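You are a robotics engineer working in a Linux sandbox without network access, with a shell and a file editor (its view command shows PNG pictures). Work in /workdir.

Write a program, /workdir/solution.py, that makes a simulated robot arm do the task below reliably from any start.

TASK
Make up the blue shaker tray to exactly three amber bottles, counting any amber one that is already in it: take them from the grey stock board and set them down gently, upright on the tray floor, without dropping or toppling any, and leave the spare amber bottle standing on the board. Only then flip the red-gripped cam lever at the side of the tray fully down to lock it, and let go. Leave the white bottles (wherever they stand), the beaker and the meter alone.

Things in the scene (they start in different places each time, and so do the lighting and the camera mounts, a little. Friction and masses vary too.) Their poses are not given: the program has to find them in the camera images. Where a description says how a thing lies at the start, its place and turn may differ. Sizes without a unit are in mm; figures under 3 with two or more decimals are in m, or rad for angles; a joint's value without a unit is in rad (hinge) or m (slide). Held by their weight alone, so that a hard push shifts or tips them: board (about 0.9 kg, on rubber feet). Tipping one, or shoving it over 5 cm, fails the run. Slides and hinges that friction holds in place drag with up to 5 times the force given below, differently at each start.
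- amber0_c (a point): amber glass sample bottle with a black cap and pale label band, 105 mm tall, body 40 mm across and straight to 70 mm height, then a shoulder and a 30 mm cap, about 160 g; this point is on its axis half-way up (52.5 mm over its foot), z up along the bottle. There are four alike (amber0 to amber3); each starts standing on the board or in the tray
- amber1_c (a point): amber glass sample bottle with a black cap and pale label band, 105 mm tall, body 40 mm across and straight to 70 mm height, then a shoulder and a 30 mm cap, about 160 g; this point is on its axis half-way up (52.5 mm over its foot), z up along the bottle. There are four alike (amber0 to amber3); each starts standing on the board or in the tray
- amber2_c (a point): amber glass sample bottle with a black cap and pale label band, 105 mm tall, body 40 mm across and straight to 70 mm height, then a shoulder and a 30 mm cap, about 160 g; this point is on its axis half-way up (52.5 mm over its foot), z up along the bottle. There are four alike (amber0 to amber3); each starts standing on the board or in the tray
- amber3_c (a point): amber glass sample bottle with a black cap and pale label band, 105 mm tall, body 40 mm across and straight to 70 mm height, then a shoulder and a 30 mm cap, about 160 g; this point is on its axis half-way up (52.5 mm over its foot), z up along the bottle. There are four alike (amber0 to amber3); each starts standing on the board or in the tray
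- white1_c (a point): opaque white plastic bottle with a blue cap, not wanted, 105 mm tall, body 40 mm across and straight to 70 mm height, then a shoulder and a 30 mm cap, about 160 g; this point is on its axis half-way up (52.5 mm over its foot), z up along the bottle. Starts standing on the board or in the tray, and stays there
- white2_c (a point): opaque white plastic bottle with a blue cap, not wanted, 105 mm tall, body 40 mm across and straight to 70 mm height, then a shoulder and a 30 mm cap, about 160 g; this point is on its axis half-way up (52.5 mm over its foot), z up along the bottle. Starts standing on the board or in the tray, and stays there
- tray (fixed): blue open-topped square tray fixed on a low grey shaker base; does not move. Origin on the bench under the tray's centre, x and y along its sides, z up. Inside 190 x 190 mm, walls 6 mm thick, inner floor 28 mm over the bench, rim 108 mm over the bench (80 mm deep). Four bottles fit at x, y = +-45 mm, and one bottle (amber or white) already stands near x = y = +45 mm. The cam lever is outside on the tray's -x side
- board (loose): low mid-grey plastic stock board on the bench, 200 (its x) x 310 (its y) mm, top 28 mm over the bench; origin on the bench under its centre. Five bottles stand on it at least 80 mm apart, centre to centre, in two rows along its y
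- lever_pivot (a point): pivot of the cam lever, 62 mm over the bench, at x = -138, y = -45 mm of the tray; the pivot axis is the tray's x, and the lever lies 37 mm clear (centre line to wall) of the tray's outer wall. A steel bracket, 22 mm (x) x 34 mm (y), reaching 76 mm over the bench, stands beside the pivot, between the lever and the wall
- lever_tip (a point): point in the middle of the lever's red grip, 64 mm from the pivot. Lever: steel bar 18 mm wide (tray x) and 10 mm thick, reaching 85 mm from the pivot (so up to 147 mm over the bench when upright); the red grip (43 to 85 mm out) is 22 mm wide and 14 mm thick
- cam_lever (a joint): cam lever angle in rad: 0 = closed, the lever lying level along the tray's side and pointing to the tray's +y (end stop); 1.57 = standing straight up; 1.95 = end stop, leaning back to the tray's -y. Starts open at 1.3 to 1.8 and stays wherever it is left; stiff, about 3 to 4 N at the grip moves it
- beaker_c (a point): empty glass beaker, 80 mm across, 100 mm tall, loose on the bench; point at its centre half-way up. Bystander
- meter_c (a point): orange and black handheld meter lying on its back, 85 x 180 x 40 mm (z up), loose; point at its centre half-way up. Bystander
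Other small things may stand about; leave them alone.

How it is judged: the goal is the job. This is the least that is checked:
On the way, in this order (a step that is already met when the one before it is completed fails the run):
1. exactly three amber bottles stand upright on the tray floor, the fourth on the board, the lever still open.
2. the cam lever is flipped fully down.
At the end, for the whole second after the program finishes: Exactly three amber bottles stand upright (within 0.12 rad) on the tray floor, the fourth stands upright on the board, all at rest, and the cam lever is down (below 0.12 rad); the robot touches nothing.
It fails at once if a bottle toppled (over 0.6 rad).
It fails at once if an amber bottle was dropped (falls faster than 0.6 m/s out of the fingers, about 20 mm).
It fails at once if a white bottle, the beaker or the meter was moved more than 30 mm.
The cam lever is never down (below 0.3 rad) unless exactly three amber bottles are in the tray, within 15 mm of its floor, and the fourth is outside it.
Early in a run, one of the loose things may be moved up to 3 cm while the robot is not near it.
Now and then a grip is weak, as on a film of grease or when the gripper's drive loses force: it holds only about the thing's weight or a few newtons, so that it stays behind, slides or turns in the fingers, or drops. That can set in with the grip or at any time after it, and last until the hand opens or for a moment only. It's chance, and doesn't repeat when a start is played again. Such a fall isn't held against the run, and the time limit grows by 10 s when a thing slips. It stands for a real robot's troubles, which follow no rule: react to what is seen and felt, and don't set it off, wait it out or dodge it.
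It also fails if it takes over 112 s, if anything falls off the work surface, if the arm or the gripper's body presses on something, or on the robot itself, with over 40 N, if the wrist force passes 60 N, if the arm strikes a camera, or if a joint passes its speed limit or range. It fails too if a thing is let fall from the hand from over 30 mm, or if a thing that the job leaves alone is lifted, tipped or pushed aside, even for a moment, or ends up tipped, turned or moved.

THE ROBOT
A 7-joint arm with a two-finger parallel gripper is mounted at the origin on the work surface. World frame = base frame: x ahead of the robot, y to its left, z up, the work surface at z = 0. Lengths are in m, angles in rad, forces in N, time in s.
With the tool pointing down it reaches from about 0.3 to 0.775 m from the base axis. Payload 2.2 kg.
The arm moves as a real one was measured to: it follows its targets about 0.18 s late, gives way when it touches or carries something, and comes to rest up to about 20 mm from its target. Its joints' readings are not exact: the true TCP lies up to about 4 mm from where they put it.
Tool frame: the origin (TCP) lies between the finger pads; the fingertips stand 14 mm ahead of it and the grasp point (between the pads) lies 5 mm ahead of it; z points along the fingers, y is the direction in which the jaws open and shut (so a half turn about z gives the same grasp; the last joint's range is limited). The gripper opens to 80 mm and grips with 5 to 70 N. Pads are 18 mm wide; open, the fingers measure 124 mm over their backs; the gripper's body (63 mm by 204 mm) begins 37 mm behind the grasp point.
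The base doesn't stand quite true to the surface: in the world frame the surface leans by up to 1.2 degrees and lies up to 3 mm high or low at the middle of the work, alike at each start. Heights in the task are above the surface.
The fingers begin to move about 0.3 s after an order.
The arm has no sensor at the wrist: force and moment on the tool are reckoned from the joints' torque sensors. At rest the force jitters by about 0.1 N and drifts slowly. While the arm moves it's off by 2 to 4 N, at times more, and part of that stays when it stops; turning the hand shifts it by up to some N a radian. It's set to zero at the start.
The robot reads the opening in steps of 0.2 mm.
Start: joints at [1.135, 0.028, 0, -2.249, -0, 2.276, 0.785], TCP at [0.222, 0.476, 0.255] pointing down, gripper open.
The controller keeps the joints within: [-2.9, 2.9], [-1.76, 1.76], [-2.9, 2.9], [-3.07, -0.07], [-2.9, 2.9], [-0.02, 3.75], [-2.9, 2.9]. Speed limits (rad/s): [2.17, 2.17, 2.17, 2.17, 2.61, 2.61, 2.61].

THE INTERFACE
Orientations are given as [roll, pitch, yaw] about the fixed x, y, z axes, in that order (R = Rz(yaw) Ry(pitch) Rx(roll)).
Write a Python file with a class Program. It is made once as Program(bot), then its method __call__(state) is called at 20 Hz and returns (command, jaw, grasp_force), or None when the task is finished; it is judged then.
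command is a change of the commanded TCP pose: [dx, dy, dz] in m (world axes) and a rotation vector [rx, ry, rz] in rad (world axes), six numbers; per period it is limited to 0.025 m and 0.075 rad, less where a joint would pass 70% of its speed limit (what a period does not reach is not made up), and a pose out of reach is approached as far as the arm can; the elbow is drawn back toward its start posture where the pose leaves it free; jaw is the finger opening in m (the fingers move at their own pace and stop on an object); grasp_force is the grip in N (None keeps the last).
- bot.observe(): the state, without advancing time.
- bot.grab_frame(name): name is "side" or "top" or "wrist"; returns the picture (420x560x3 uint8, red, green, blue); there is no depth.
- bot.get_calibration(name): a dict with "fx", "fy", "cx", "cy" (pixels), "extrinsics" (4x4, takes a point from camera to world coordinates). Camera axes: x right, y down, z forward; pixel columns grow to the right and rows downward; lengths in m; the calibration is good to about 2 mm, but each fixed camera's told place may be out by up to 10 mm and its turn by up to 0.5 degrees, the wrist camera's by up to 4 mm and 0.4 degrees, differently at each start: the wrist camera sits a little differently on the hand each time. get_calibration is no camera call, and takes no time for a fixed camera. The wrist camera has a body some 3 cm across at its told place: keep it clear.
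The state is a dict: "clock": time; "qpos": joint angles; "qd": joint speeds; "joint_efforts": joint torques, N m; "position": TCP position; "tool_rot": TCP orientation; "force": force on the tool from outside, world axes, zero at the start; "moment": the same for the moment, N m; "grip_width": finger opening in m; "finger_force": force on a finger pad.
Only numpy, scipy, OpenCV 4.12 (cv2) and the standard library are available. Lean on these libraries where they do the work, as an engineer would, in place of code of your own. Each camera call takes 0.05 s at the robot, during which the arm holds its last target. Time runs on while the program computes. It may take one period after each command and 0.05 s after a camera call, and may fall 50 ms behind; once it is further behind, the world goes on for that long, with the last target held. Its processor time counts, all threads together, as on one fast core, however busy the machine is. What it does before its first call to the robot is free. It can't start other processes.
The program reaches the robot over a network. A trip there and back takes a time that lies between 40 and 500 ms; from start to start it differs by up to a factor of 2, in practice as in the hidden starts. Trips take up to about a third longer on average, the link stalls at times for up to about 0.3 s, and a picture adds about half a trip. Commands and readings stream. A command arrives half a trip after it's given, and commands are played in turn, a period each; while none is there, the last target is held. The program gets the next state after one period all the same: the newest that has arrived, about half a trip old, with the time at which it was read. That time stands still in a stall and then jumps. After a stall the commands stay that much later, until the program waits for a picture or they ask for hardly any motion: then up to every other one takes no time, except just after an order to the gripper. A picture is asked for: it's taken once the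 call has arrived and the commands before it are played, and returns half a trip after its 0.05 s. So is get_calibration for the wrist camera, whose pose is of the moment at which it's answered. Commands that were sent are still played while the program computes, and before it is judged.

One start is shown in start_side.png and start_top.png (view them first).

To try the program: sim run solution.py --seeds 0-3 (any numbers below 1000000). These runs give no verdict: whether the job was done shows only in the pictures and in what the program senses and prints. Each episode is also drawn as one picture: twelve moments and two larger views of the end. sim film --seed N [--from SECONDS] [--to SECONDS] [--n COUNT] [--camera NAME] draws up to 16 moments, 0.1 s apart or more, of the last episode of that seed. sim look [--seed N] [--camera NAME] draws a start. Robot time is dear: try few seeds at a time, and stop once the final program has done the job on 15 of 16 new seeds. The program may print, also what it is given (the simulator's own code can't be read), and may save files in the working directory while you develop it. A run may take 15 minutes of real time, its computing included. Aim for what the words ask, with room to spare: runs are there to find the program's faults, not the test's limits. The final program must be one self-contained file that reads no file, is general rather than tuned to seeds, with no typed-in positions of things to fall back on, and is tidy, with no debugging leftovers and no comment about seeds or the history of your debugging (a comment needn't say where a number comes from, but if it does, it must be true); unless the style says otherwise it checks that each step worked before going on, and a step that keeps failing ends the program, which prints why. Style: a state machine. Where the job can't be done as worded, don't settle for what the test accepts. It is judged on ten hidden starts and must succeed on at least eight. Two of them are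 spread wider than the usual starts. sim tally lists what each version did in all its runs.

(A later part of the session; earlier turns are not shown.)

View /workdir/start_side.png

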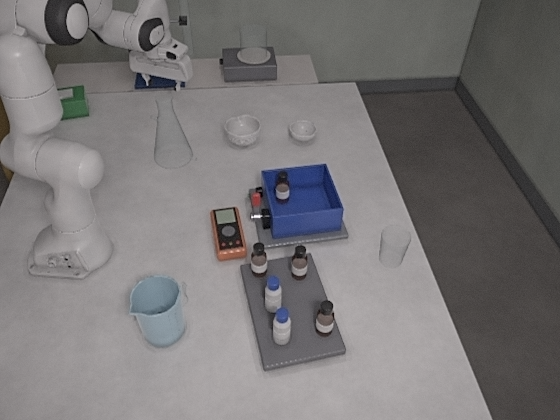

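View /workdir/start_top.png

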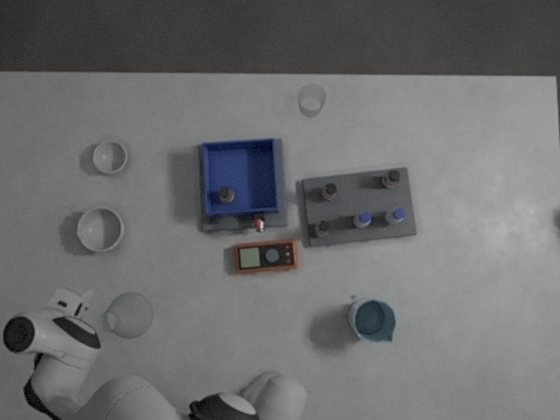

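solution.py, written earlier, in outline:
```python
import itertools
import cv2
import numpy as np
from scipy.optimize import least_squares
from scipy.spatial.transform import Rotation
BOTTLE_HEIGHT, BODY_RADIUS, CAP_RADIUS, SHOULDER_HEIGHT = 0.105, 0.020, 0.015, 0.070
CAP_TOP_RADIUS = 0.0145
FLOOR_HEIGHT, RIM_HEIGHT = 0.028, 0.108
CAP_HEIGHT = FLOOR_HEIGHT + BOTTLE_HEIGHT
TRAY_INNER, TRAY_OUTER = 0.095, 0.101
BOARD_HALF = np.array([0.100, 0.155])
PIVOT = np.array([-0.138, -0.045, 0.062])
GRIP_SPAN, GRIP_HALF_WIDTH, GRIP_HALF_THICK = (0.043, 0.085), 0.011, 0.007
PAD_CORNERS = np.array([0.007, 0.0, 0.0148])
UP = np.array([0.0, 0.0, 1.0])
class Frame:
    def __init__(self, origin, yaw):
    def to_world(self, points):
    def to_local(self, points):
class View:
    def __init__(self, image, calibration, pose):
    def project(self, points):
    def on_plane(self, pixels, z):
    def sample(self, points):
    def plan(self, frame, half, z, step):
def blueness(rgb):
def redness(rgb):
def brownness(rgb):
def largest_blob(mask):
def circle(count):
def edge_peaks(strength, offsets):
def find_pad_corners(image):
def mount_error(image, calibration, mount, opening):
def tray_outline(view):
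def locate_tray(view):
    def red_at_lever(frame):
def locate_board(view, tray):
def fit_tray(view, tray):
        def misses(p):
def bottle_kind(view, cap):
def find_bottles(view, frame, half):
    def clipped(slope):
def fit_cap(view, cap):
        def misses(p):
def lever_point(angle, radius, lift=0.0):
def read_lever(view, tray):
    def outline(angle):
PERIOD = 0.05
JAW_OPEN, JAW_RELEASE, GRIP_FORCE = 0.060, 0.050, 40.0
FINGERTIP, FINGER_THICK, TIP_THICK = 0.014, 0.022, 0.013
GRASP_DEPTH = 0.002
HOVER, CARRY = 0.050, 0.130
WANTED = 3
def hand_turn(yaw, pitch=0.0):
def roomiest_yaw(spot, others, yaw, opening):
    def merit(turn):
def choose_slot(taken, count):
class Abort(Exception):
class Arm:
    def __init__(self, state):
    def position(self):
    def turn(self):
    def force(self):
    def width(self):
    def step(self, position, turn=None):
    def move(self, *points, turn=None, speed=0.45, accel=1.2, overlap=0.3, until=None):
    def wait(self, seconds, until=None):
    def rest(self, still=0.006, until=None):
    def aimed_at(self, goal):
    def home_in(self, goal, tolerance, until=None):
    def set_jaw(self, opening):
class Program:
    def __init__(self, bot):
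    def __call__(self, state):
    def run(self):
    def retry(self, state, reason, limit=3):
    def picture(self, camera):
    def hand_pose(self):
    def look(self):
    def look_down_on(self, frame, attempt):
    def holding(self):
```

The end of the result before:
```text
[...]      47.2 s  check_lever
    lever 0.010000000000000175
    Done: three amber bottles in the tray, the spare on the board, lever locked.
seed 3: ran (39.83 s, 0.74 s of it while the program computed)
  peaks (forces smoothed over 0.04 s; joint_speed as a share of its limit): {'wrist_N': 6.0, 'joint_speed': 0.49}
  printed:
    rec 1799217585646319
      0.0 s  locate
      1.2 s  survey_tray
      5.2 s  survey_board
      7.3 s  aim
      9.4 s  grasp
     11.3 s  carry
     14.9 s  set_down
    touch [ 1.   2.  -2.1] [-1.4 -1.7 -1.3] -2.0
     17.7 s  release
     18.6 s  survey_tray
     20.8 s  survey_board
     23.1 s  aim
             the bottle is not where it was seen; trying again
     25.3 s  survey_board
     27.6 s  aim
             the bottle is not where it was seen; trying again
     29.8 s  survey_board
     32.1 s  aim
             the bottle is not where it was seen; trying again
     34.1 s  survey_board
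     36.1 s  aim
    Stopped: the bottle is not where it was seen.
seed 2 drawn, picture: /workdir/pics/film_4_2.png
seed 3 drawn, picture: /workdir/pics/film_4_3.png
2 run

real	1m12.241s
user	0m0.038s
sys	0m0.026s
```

```bash
cd /workdir; cat > lib.py <<'E'
import pickle,glob,cv2,numpy as np,sys
import solution as S
np.set_printoptions(precision=4,suppress=True,linewidth=200)
def load(n): return pickle.load(open(glob.glob(f'/workdir/d/run_*{n}.pkl')[0],'rb'))
def view(s): return S.View(s['im'],s['lens'],s['pose'] if s['cam']=='wrist' else s['lens']['extrinsics'])
def sheet(ims,w=3,f='d/m.png'):
    ims=list(ims)
    while len(ims)%w: ims.append(ims[0]*0)
    cv2.imwrite(f,np.vstack([np.hstack(ims[i:i+w]) for i in range(0,len(ims),w)]))
def show(n,a=0,b=99,w=3):
    L,P=load(n);o=[]
    for s in P[a:b]:
        im=s['im'][...,::-1].copy();cv2.putText(im,'%s %.1f'%(s['state'],s['st']['clock']),(5,20),0,.6,(0,255,255),1);o.append(im)
    sheet(o,w)
def trace(n,a,b,k=1):
    L,P=load(n)
    for st,t,j,c in L[::k]:
        if a<=st['clock']<=b: print('%.2f'%st['clock'],c,(st['position']*1000).round(1),((t-st['position'])*1000).round(1),st['force'].round(1),'w%.1f'%(st['grip_width']*1000),'ff%.1f'%st['finger_force'],j)
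E
python3 -c "
from lib import *
show('646319',2,11);trace('646319',10,18.6,2);trace('766628',13.5,17,1)"
```

View /workdir/d/m.png

View /workdir/pics/film_4_2.png

```text
10.07 grasp [605.2  71.7 139.5] [ 4.2 -2.2 -0.1] [ 0.  -1.  -1.8] w59.9 ff0.0 0.06
10.18 grasp [604.9  71.4 134.8] [ 4.5 -1.9  4.6] [ 0.4 -1.8 -0.8] w59.9 ff0.0 0.06
10.28 grasp [605.   71.1 134.6] [ 4.4 -1.6  4.8] [ 0.4 -2.  -0.6] w59.9 ff0.0 0.06
10.38 grasp [605.1  71.  134.6] [ 4.3 -1.5  4.8] [ 0.  -2.  -0.7] w59.9 ff0.0 0.0
10.47 grasp [605.1  71.  134.6] [ 4.3 -1.5  4.8] [-0.1 -2.  -0.7] w59.9 ff0.0 0.0
10.57 grasp [605.1  71.  134.6] [ 4.3 -1.5  4.8] [-0.1 -1.8 -0.7] w59.9 ff0.0 0.0
10.68 grasp [605.1  71.1 134.6] [ 4.3 -1.6  4.8] [-0.  -1.9 -0.8] w59.9 ff0.0 0.0
10.78 grasp [605.1  71.  134.6] [ 4.3 -1.5  4.8] [-0.  -1.9 -0.8] w59.2 ff0.0 0.0
10.88 grasp [605.1  71.  134.6] [ 4.3 -1.5  4.8] [-0.  -1.9 -0.8] w51.5 ff0.0 0.0
10.97 grasp [605.1  71.  134.6] [ 4.3 -1.5  4.8] [-0.  -1.8 -0.8] w41.8 ff0.0 0.0
11.07 grasp [605.2  71.  134.6] [ 4.3 -1.5  4.8] [-0.1 -1.4 -0.3] w31.8 ff0.3 0.0
11.18 grasp [605.2  71.1 134.6] [ 4.2 -1.6  4.8] [-0.  -1.8 -1. ] w29.3 ff40.0 0.0
11.28 carry [605.2  71.1 134.6] [ 4.2 -1.6  6. ] [ 0.  -1.8 -1.4] w29.3 ff40.0 0.0
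11.38 carry [605.2  71.1 134.6] [ 4.2 -1.6 15.7] [ 0.  -1.7 -1.5] w29.3 ff40.0 0.0
11.47 carry [605.2  71.1 134.6] [ 4.2 -1.6 33.6] [-0.1 -1.7 -1.5] w29.3 ff40.0 0.0
11.57 carry [605.3  71.2 134.7] [ 4.1 -1.7 57. ] [-0.2 -1.8 -2.5] w29.3 ff40.0 0.0
11.68 carry [606.   71.2 136.1] [ 3.4 -1.7 80.9] [-0.7 -2.2 -5. ] w29.3 ff40.0 0.0
11.78 carry [608.   71.2 143.6] [ 1.4 -1.7 96.8] [-0.8 -2.8 -6.7] w29.3 ff40.0 0.0
11.88 carry [609.8  71.2 160.3] [-0.4 -1.8 98. ] [ 0.2 -2.8 -7.4] w29.3 ff40.0 0.0
11.97 carry [611.3  71.2 185.2] [-2.7 -5.1 82.9] [ 1.1 -2.6 -6. ] w29.3 ff40.0 0.0
12.07 carry [611.8  71.1 213.4] [ -5.3 -13.9  56. ] [ 0.4 -3.7 -5.6] w29.3 ff40.0 0.0
12.18 carry [611.2  70.9 239. ] [ -8.  -28.   30.4] [ 1.6 -2.3 -4. ] w29.3 ff40.0 0.0
12.28 carry [609.8  69.7 256.8] [-11.  -45.8  12.6] [ 1.2 -2.1 -3.6] w29.3 ff40.0 0.0
12.38 carry [608.7  65.1 264.9] [-15.4 -64.8   4.5] [-0.1 -1.6 -3.3] w29.3 ff40.0 0.0
12.47 carry [608.8  55.6 265.7] [-21.9 -82.6   3.7] [-0.4 -0.7 -3.9] w29.3 ff40.0 0.0
12.57 carry [607.5  39.5 262.7] [-27.6 -96.8   6.7] [ 1.5  1.7 -4.6] w29.3 ff40.0 0.0
12.68 carry [604.1  16.7 259.7] [ -31.8 -106.5    9.7] [ 0.5 -1.4 -5.3] w29.3 ff40.0 0.0
12.78 carry [598.9 -11.1 258.5] [ -34.4 -112.3   10.8] [-0.6 -0.6 -3.7] w29.3 ff40.0 0.0
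12.88 carry [592.  -42.2 259. ] [ -35.5 -115.3   10.4] [-0.3 -0.4 -4.5] w29.3 ff40.0 0.0
12.97 carry [583.8 -75.1 260.2] [ -35.1 -115.8    9.2] [ 1.5 -1.4 -6. ] w29.3 ff40.0 0.0
13.07 carry [ 574.8 -109.2  261.4] [ -33.5 -113.7    8. ] [ 0.2 -1.3 -4.6] w29.3 ff40.0 0.0
13.18 carry [ 565.4 -143.6  262.1] [ -30.9 -108.8    7.3] [ 0.4 -1.2 -4.1] w29.3 ff40.0 0.0
13.28 carry [ 555.6 -177.5  262.4] [ -27.3 -101.3    7. ] [ 0.1 -2.7 -4.2] w29.3 ff40.0 0.0
13.38 carry [ 544.6 -209.4  262.8] [-21.5 -91.8   6.6] [ 2.9 -1.3 -5.8] w29.3 ff40.0 0.0
13.47 carry [ 532.9 -238.4  263.2] [-14.  -80.7   6.2] [ 0.3 -1.9 -3.5] w29.3 ff40.0 0.0
13.57 carry [ 522.7 -264.5  264.4] [ -6.8 -67.5   5. ] [ 1.1 -1.  -5.2] w29.3 ff40.0 0.0
13.68 carry [ 515.6 -287.5  265.5] [ -1.4 -51.9   1.9] [ 0.8 -1.  -3.4] w29.3 ff40.0 0.0
13.78 carry [ 510.9 -306.9  265.7] [  2.8 -34.4  -9.2] [-1.4 -2.2 -2.3] w29.3 ff40.0 0.0
13.88 carry [ 508.2 -322.1  265. ] [  5.5 -19.3 -26.9] [ 0.4 -1.6 -3.6] w29.3 ff40.0 0.0
13.97 carry [ 506.6 -332.3  263.3] [  7.1  -9.1 -47.7] [ 0.  -1.3 -2.8] w29.3 ff40.0 0.0
14.07 carry [ 505.1 -336.9  258.1] [  8.7  -4.5 -65.1] [-0.6 -0.8 -1.7] w29.3 ff40.0 0.0
14.18 carry [ 506.  -338.2  247.6] [  7.7  -3.2 -73.2] [-0.9 -0.9 -1.2] w29.3 ff40.0 0.0
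14.28 carry [ 509.2 -338.5  230.3] [  4.6  -2.9 -67.3] [-0.4 -2.2 -2.7] w29.3 ff40.0 0.0
14.38 carry [ 511.2 -338.2  207.2] [  2.5  -3.2 -46.4] [ 0.9 -3.4 -2.8] w29.3 ff40.0 0.0
14.47 carry [ 511.8 -338.   183. ] [  2.   -3.4 -22.2] [-0.1 -2.1 -3.6] w29.3 ff40.0 0.0
14.57 carry [ 511.5 -338.2  163.5] [ 2.2 -3.2 -2.8] [-2.5 -2.1 -4.4] w29.3 ff40.0 0.0
14.68 carry [ 511.2 -338.6  152.7] [ 2.5 -2.8  8.1] [-2.1 -1.4 -5.2] w29.3 ff40.0 0.0
14.78 carry [ 511.1 -338.6  150.3] [ 2.7 -2.7 10.5] [-2.8 -1.1 -3.8] w29.3 ff40.0 0.0
14.88 set_down [ 511.3 -338.8  150.8] [ 3.  -3.2  9. ] [-2.5 -1.5 -3.8] w29.3 ff40.0 0.0
14.97 set_down [ 511.5 -338.8  151. ] [ 4.  -4.4  6.8] [-2.8 -1.5 -4.1] w29.3 ff40.0 0.0
15.07 set_down [ 511.7 -338.6  151. ] [ 4.5 -5.3  4.8] [-2.9 -2.1 -4.4] w29.3 ff40.0 0.0
15.18 set_down [ 511.8 -338.4  150.9] [ 4.3 -5.5  2.9] [-2.7 -2.  -4.3] w29.3 ff40.0 0.0
15.28 set_down [ 512.  -338.5  150.8] [ 4.2 -5.5  1. ] [-2.8 -1.9 -4.1] w29.3 ff40.0 0.0
15.38 set_down [ 512.1 -338.6  150.7] [ 4.1 -5.3 -0.9] [-2.7 -1.9 -4. ] w29.3 ff40.0 0.0
15.47 set_down [ 512.2 -338.7  150.6] [ 4.  -5.2 -2.9] [-2.6 -2.1 -4.2] w29.3 ff40.0 0.0
15.57 set_down [ 512.3 -338.7  150.1] [ 3.8 -5.2 -4.4] [-2.3 -2.4 -4.2] w29.3 ff40.0 0.0
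15.68 set_down [ 512.5 -338.7  148.8] [ 3.6 -5.2 -5. ] [-1.7 -1.9 -3.2] w29.3 ff40.0 0.0
15.78 set_down [ 512.7 -338.6  146.7] [ 3.4 -5.3 -5. ] [-0.3 -2.1 -3.1] w29.3 ff40.0 0.0
15.88 set_down [ 512.8 -338.5  144.4] [ 3.3 -5.4 -4.6] [-0.5 -2.6 -2.6] w29.3 ff40.0 0.0
15.97 set_down [ 512.9 -338.4  142.1] [ 3.2 -5.5 -4.3] [-0.  -3.1 -1.7] w29.3 ff40.0 0.0
16.07 set_down [ 513.  -338.4  140. ] [ 3.1 -5.5 -4.2] [-0.3 -3.  -3.1] w29.3 ff40.0 0.0
16.18 set_down [ 513.1 -338.4  138. ] [ 3.  -5.6 -4.2] [-0.4 -3.4 -2.4] w29.3 ff40.0 0.0
16.27 set_down [ 513.2 -338.3  136. ] [ 2.9 -5.6 -4.3] [-0.7 -3.1 -1.7] w29.3 ff40.0 0.0
16.38 set_down [ 513.3 -338.3  134.1] [ 2.9 -5.7 -4.4] [-0.5 -3.5 -1.9] w29.3 ff40.0 0.0
16.48 set_down [ 513.3 -338.2  132.2] [ 2.8 -5.7 -4.4] [-0.8 -3.4 -1.6] w29.3 ff40.0 0.0
16.57 set_down [ 513.4 -338.3  130.2] [ 2.8 -5.7 -4.4] [-0.8 -3.1 -2.3] w29.3 ff40.0 0.0
16.68 set_down [ 513.6 -338.3  128.5] [ 2.6 -5.6 -4.8] [-1.6 -2.6  0.3] w29.3 ff40.0 0.0
16.77 set_down [ 514.  -338.3  128.6] [ 2.2 -5.6 -6.8] [-2.2 -2.8 -0.2] w29.3 ff40.0 0.0
16.88 set_down [ 514.1 -338.3  128.5] [ 2.1 -5.6 -8.8] [-2.4 -2.5  0.8] w29.3 ff40.0 0.0
16.98 set_down [ 514.2 -338.3  128.5] [  1.9  -5.6 -10.7] [-2.7 -2.1  1.9] w29.3 ff40.0 0.0
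17.07 set_down [ 514.4 -338.5  128.4] [  1.7  -5.5 -10.2] [-2.7 -1.9  3. ] w29.3 ff40.0 0.0
17.18 set_down [ 514.7 -338.6  128.4] [ 1.5 -5.3 -0.9] [-2.6 -1.4  4.1] w29.3 ff40.0 0.0
17.27 set_down [ 514.9 -338.7  128.3] [ 1.2 -5.2  7.4] [-2.6 -1.3  5.1] w29.3 ff40.0 0.0
17.38 set_down [ 515.  -338.8  128.3] [ 1.2 -5.1  8.1] [-2.8 -1.   5.1] w29.3 ff40.0 0.0
17.48 set_down [ 514.9 -338.9  128.5] [ 1.2 -5.   7.9] [-2.3 -1.7  0.8] w29.3 ff40.0 0.0
17.57 set_down [ 514.7 -339.3  128.6] [ 1.4 -4.6  7.8] [-1.6 -1.7 -1.4] w29.3 ff40.0 0.0
17.68 set_down [ 514.7 -339.3  128.6] [ 1.5 -4.6  7.8] [-1.4 -1.8 -1.3] w29.3 ff40.0 0.0
17.77 release [ 514.7 -339.3  128.6] [ 1.5 -4.6  7.8] [-1.3 -1.7 -1.4] w29.3 ff40.0 0.05
17.88 release [ 514.7 -339.3  128.6] [ 1.5 -4.6  7.8] [-1.3 -1.6 -1.3] w29.3 ff40.0 0.05
17.98 release [ 514.7 -339.3  128.6] [ 1.5 -4.6  7.8] [-1.3 -1.5 -1.3] w29.3 ff40.0 0.05
18.07 release [ 514.7 -339.4  128.6] [ 1.5 -4.6  7.8] [-1.3 -1.6 -1.3] w29.3 ff40.0 0.05
18.18 release [ 514.7 -339.4  128.6] [ 1.5 -4.6  7.8] [-0.9 -1.9 -1.3] w30.0 ff1.7 0.05
18.27 release [ 514.8 -339.4  128.8] [ 1.4 -4.5  7.6] [-0.8 -2.1 -0.9] w37.7 ff0.0 0.05
18.38 release [ 514.9 -339.6  129.1] [ 1.3 -4.3  7.3] [-0.5 -2.2 -1. ] w47.0 ff0.0 0.05
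18.48 release [ 514.8 -339.8  129.4] [ 1.3 -4.1  7.1] [-0.4 -2.5 -1.6] w49.7 ff0.0 0.05
18.57 survey_tray [ 514.8 -339.9  129.4] [ 1.3 -4.1  8.5] [-0.3 -2.5 -1.5] w49.9 ff0.0 0.05
13.53 carry [644.7 279.5 151.5] [ 2.4 -0.6  7.1] [-3.2 -2.2 -1.8] w29.3 ff40.0 0.0
13.57 carry [644.7 279.4 148. ] [ 2.4 -0.4 10.6] [-3.1 -2.1 -1.9] w29.3 ff40.0 0.0
13.62 carry [644.7 279.3 146.7] [ 2.4 -0.4 12. ] [-2.5 -1.8 -2. ] w29.3 ff40.0 0.0
13.68 carry [644.8 279.3 146.8] [ 2.3 -0.4 11.8] [-2.1 -1.8 -1.1] w29.3 ff40.0 0.0
13.72 set_down [644.9 279.5 147.2] [ 2.8 -1.  10.4] [-2.5 -1.8 -1.8] w29.3 ff40.0 0.0
13.78 set_down [645.  279.6 147.7] [ 3.4 -1.1  8.9] [-2.1 -1.9 -2.2] w29.3 ff40.0 0.0
13.82 set_down [645.1 279.7 148.1] [ 3.9 -1.2  7.5] [-1.9 -2.2 -2.4] w29.3 ff40.0 0.0
13.88 set_down [645.1 279.8 148.3] [ 4.3 -1.3  6.3] [-1.9 -2.1 -2.5] w29.3 ff40.0 0.0
13.93 set_down [645.1 279.8 148.5] [ 4.2 -1.3  5.1] [-1.7 -2.1 -2.7] w29.3 ff40.0 0.0
13.97 set_down [645.2 279.8 148.5] [ 4.2 -1.3  4.1] [-1.8 -2.  -2.8] w29.3 ff40.0 0.0
14.03 set_down [645.2 279.6 148.5] [ 4.2 -1.1  3.1] [-2.1 -2.1 -3. ] w29.3 ff40.0 0.0
14.07 set_down [645.3 279.3 148.5] [ 4.  -0.9  2.2] [-2.  -1.8 -2.8] w29.3 ff40.0 0.0
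14.12 set_down [645.5 279.1 148.4] [ 3.9 -0.6  1.2] [-2.  -1.7 -3. ] w29.3 ff40.0 0.0
14.18 set_down [645.6 278.7 148.4] [ 3.8 -0.2  0.2] [-1.4 -1.6 -2.8] w29.3 ff40.0 0.0
14.22 set_down [645.8 278.3 148.4] [ 3.6  0.1 -0.8] [-1.6 -1.3 -2.7] w29.3 ff40.0 0.0
14.28 set_down [645.9 278.1 148.4] [ 3.5  0.4 -1.8] [-1.7 -1.4 -3.1] w29.3 ff40.0 0.0
14.32 set_down [646.  277.9 148.3] [ 3.4  0.6 -2.7] [-1.6 -1.  -2.7] w29.3 ff40.0 0.0
14.38 set_down [646.1 277.8 148.1] [ 3.3  0.6 -3.5] [-1.6 -1.3 -2.4] w29.3 ff40.0 0.0
14.43 set_down [646.1 277.8 147.6] [ 3.3  0.7 -4. ] [-1.5 -1.2 -2.3] w29.3 ff40.0 0.0
14.47 set_down [646.2 277.9 146.9] [ 3.2  0.6 -4.3] [-1.4 -1.4 -2.2] w29.3 ff40.0 0.0
14.52 set_down [646.2 277.9 146.2] [ 3.2  0.6 -4.6] [-1.3 -1.4 -2. ] w29.3 ff40.0 0.0
14.57 set_down [646.2 277.9 145. ] [ 3.2  0.6 -4.4] [-1.5 -1.  -1.4] w29.3 ff40.0 0.0
14.62 set_down [646.2 277.9 143.9] [ 3.1  0.5 -4.3] [-1.  -0.9 -1.2] w29.3 ff40.0 0.0
14.67 set_down [646.3 278.  142.9] [ 3.1  0.5 -4.3] [-0.8 -1.1 -1.2] w29.3 ff40.0 0.0
14.72 set_down [646.3 277.9 141.5] [ 3.1  0.5 -3.9] [-0.7 -1.5 -1.7] w29.3 ff40.0 0.0
14.78 set_down [646.3 277.9 140.3] [ 3.1  0.6 -3.7] [-1.1 -0.8 -1.8] w29.3 ff40.0 0.0
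14.82 set_down [646.3 277.9 139.2] [ 3.   0.6 -3.6] [-1.4 -1.7 -1.8] w29.3 ff40.0 0.0
14.87 set_down [646.4 277.9 138.3] [ 3.   0.6 -3.7] [-1.4 -1.5 -1.4] w29.3 ff40.0 0.0
14.93 set_down [646.4 277.8 137.1] [ 3.   0.7 -3.5] [-1.5 -1.3 -1.6] w29.3 ff40.0 0.0
14.97 set_down [646.4 277.8 136.3] [ 2.9  0.7 -3.7] [-1.1 -1.  -1.4] w29.3 ff40.0 0.0
15.02 set_down [646.5 277.8 135.3] [ 2.9  0.7 -3.7] [-1.7 -1.1 -1.3] w29.3 ff40.0 0.0
15.07 set_down [646.8 277.8 135.2] [ 2.6  0.7 -4.6] [-1.5 -0.4 -0.7] w29.3 ff40.0 0.0
15.12 set_down [646.9 277.8 135.2] [ 2.4  0.7 -5.6] [-2.8 -0.9  0.7] w29.3 ff40.0 0.0
15.18 set_down [647.  277.8 135.2] [ 2.4  0.7 -6.5] [-2.9 -0.9  0.9] w29.3 ff40.0 0.0
15.22 set_down [647.1 277.8 135.1] [ 2.3  0.6 -7.5] [-2.8 -1.   1.4] w29.3 ff40.0 0.0
15.28 set_down [647.2 277.9 135.1] [ 2.2  0.6 -8.5] [-2.9 -1.1  1.7] w29.3 ff40.0 0.0
15.32 set_down [647.3 277.9 135.1] [ 2.1  0.5 -9.5] [-3.  -0.9  2.4] w29.3 ff40.0 0.0
15.38 set_down [647.4 278.  135.1] [  2.    0.5 -10.5] [-2.9 -0.9  2.8] w29.3 ff40.0 0.0
15.42 set_down [647.5 278.  135. ] [ 1.9  0.5 -9. ] [-2.9 -1.   3.4] w29.3 ff40.0 0.0
15.47 set_down [647.6 278.1 135. ] [ 1.7  0.4 -5. ] [-3.2 -1.   4.4] w29.3 ff40.0 0.0
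15.53 set_down [647.8 278.1 135. ] [1.6 0.4 0.3] [-3.3 -0.9  4.7] w29.3 ff40.0 0.0
15.57 set_down [647.9 278.1 135. ] [1.5 0.3 5.4] [-3.7 -0.9  5.3] w29.3 ff40.0 0.0
15.62 set_down [648.  278.2 135. ] [1.4 0.3 8.7] [-3.6 -0.9  5.6] w29.3 ff40.0 0.0
15.68 set_down [648.1 278.2 135. ] [1.2 0.3 9.5] [-3.5 -0.9  5.3] w29.3 ff40.0 0.0
15.72 set_down [648.2 278.2 135. ] [1.2 0.3 9.4] [-3.6 -1.   5.1] w29.3 ff40.0 0.0
15.78 set_down [648.2 278.2 135. ] [1.2 0.2 9.4] [-3.6 -0.9  4.8] w29.3 ff40.0 0.0
15.82 set_down [648.2 278.3 135.1] [1.2 0.2 9.3] [-3.3 -0.5  2.4] w29.3 ff40.0 0.0
15.88 set_down [648.2 278.3 135.2] [1.2 0.1 9.2] [-3.  -0.4  0.4] w29.3 ff40.0 0.0
15.92 set_down [648.2 278.4 135.2] [1.2 0.1 9.2] [-2.9 -0.3 -0.4] w29.3 ff40.0 0.0
15.97 set_down [648.2 278.4 135.2] [1.2 0.1 9.2] [-2.8 -0.3 -0.4] w29.3 ff40.0 0.0
16.02 set_down [648.2 278.4 135.2] [1.2 0.1 9.2] [-2.9 -0.3 -0.2] w29.3 ff40.0 0.0
16.07 release [648.2 278.4 135.2] [1.2 0.1 9.2] [-2.9 -0.2 -0.2] w29.3 ff40.0 0.05
16.12 release [648.2 278.4 135.2] [1.2 0.1 9.2] [-2.8 -0.2 -0.2] w29.3 ff40.0 0.05
16.18 release [648.2 278.4 135.2] [1.2 0.1 9.2] [-2.8 -0.2 -0.2] w29.3 ff40.0 0.05
16.23 release [648.2 278.4 135.2] [1.2 0.1 9.2] [-2.7 -0.3 -0.1] w29.3 ff40.0 0.05
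16.27 release [648.2 278.3 135.2] [1.2 0.1 9.2] [-2.7 -0.4 -0.2] w29.3 ff40.0 0.05
16.32 release [648.2 278.3 135.2] [1.2 0.2 9.2] [-2.6 -0.3 -0.3] w29.3 ff40.0 0.05
16.38 release [648.2 278.3 135.2] [1.2 0.2 9.2] [-2.6 -0.3 -0.4] w29.3 ff40.0 0.05
16.43 release [648.2 278.3 135.2] [1.2 0.2 9.2] [-2.5 -0.2 -0.4] w29.3 ff40.0 0.05
16.48 release [648.2 278.3 135.2] [1.2 0.2 9.2] [-2.5 -0.2 -0.3] w29.3 ff40.0 0.05
16.52 release [648.2 278.2 135.2] [1.2 0.2 9.2] [-2.5 -0.3 -0.3] w29.5 ff21.5 0.05
16.57 release [648.3 278.2 135.3] [1.1 0.3 9.1] [-2.8 -0.2  0.4] w32.0 ff0.0 0.05
16.62 release [648.4 278.1 135.6] [1.  0.4 8.9] [-2.7 -0.   0.2] w35.4 ff0.0 0.05
16.67 release [648.5 278.  136. ] [0.8 0.4 8.5] [-2.5 -0.3 -0.2] w40.2 ff0.0 0.05
16.73 release [648.7 278.  136.5] [0.7 0.5 8. ] [-2.5 -0.6 -0.4] w45.9 ff0.0 0.05
16.77 release [648.8 278.  136.8] [0.6 0.5 7.6] [-2.7 -0.8 -0.6] w48.6 ff0.0 0.05
16.82 release [648.9 278.  137.1] [0.5 0.5 7.3] [-2.8 -0.9 -0.7] w49.5 ff0.0 0.05
16.88 release [649.  278.  137.3] [0.4 0.5 7.2] [-2.7 -0.9 -0.7] w49.7 ff0.0 0.05
16.92 survey_tray [649.  278.  137.3] [0.4 0.5 8.6] [-2.7 -1.  -0.6] w49.9 ff0.0 0.05
16.98 survey_tray [649.  278.  137.3] [ 0.4  0.5 13. ] [-2.7 -1.  -0.8] w49.9 ff0.0 0.05
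```

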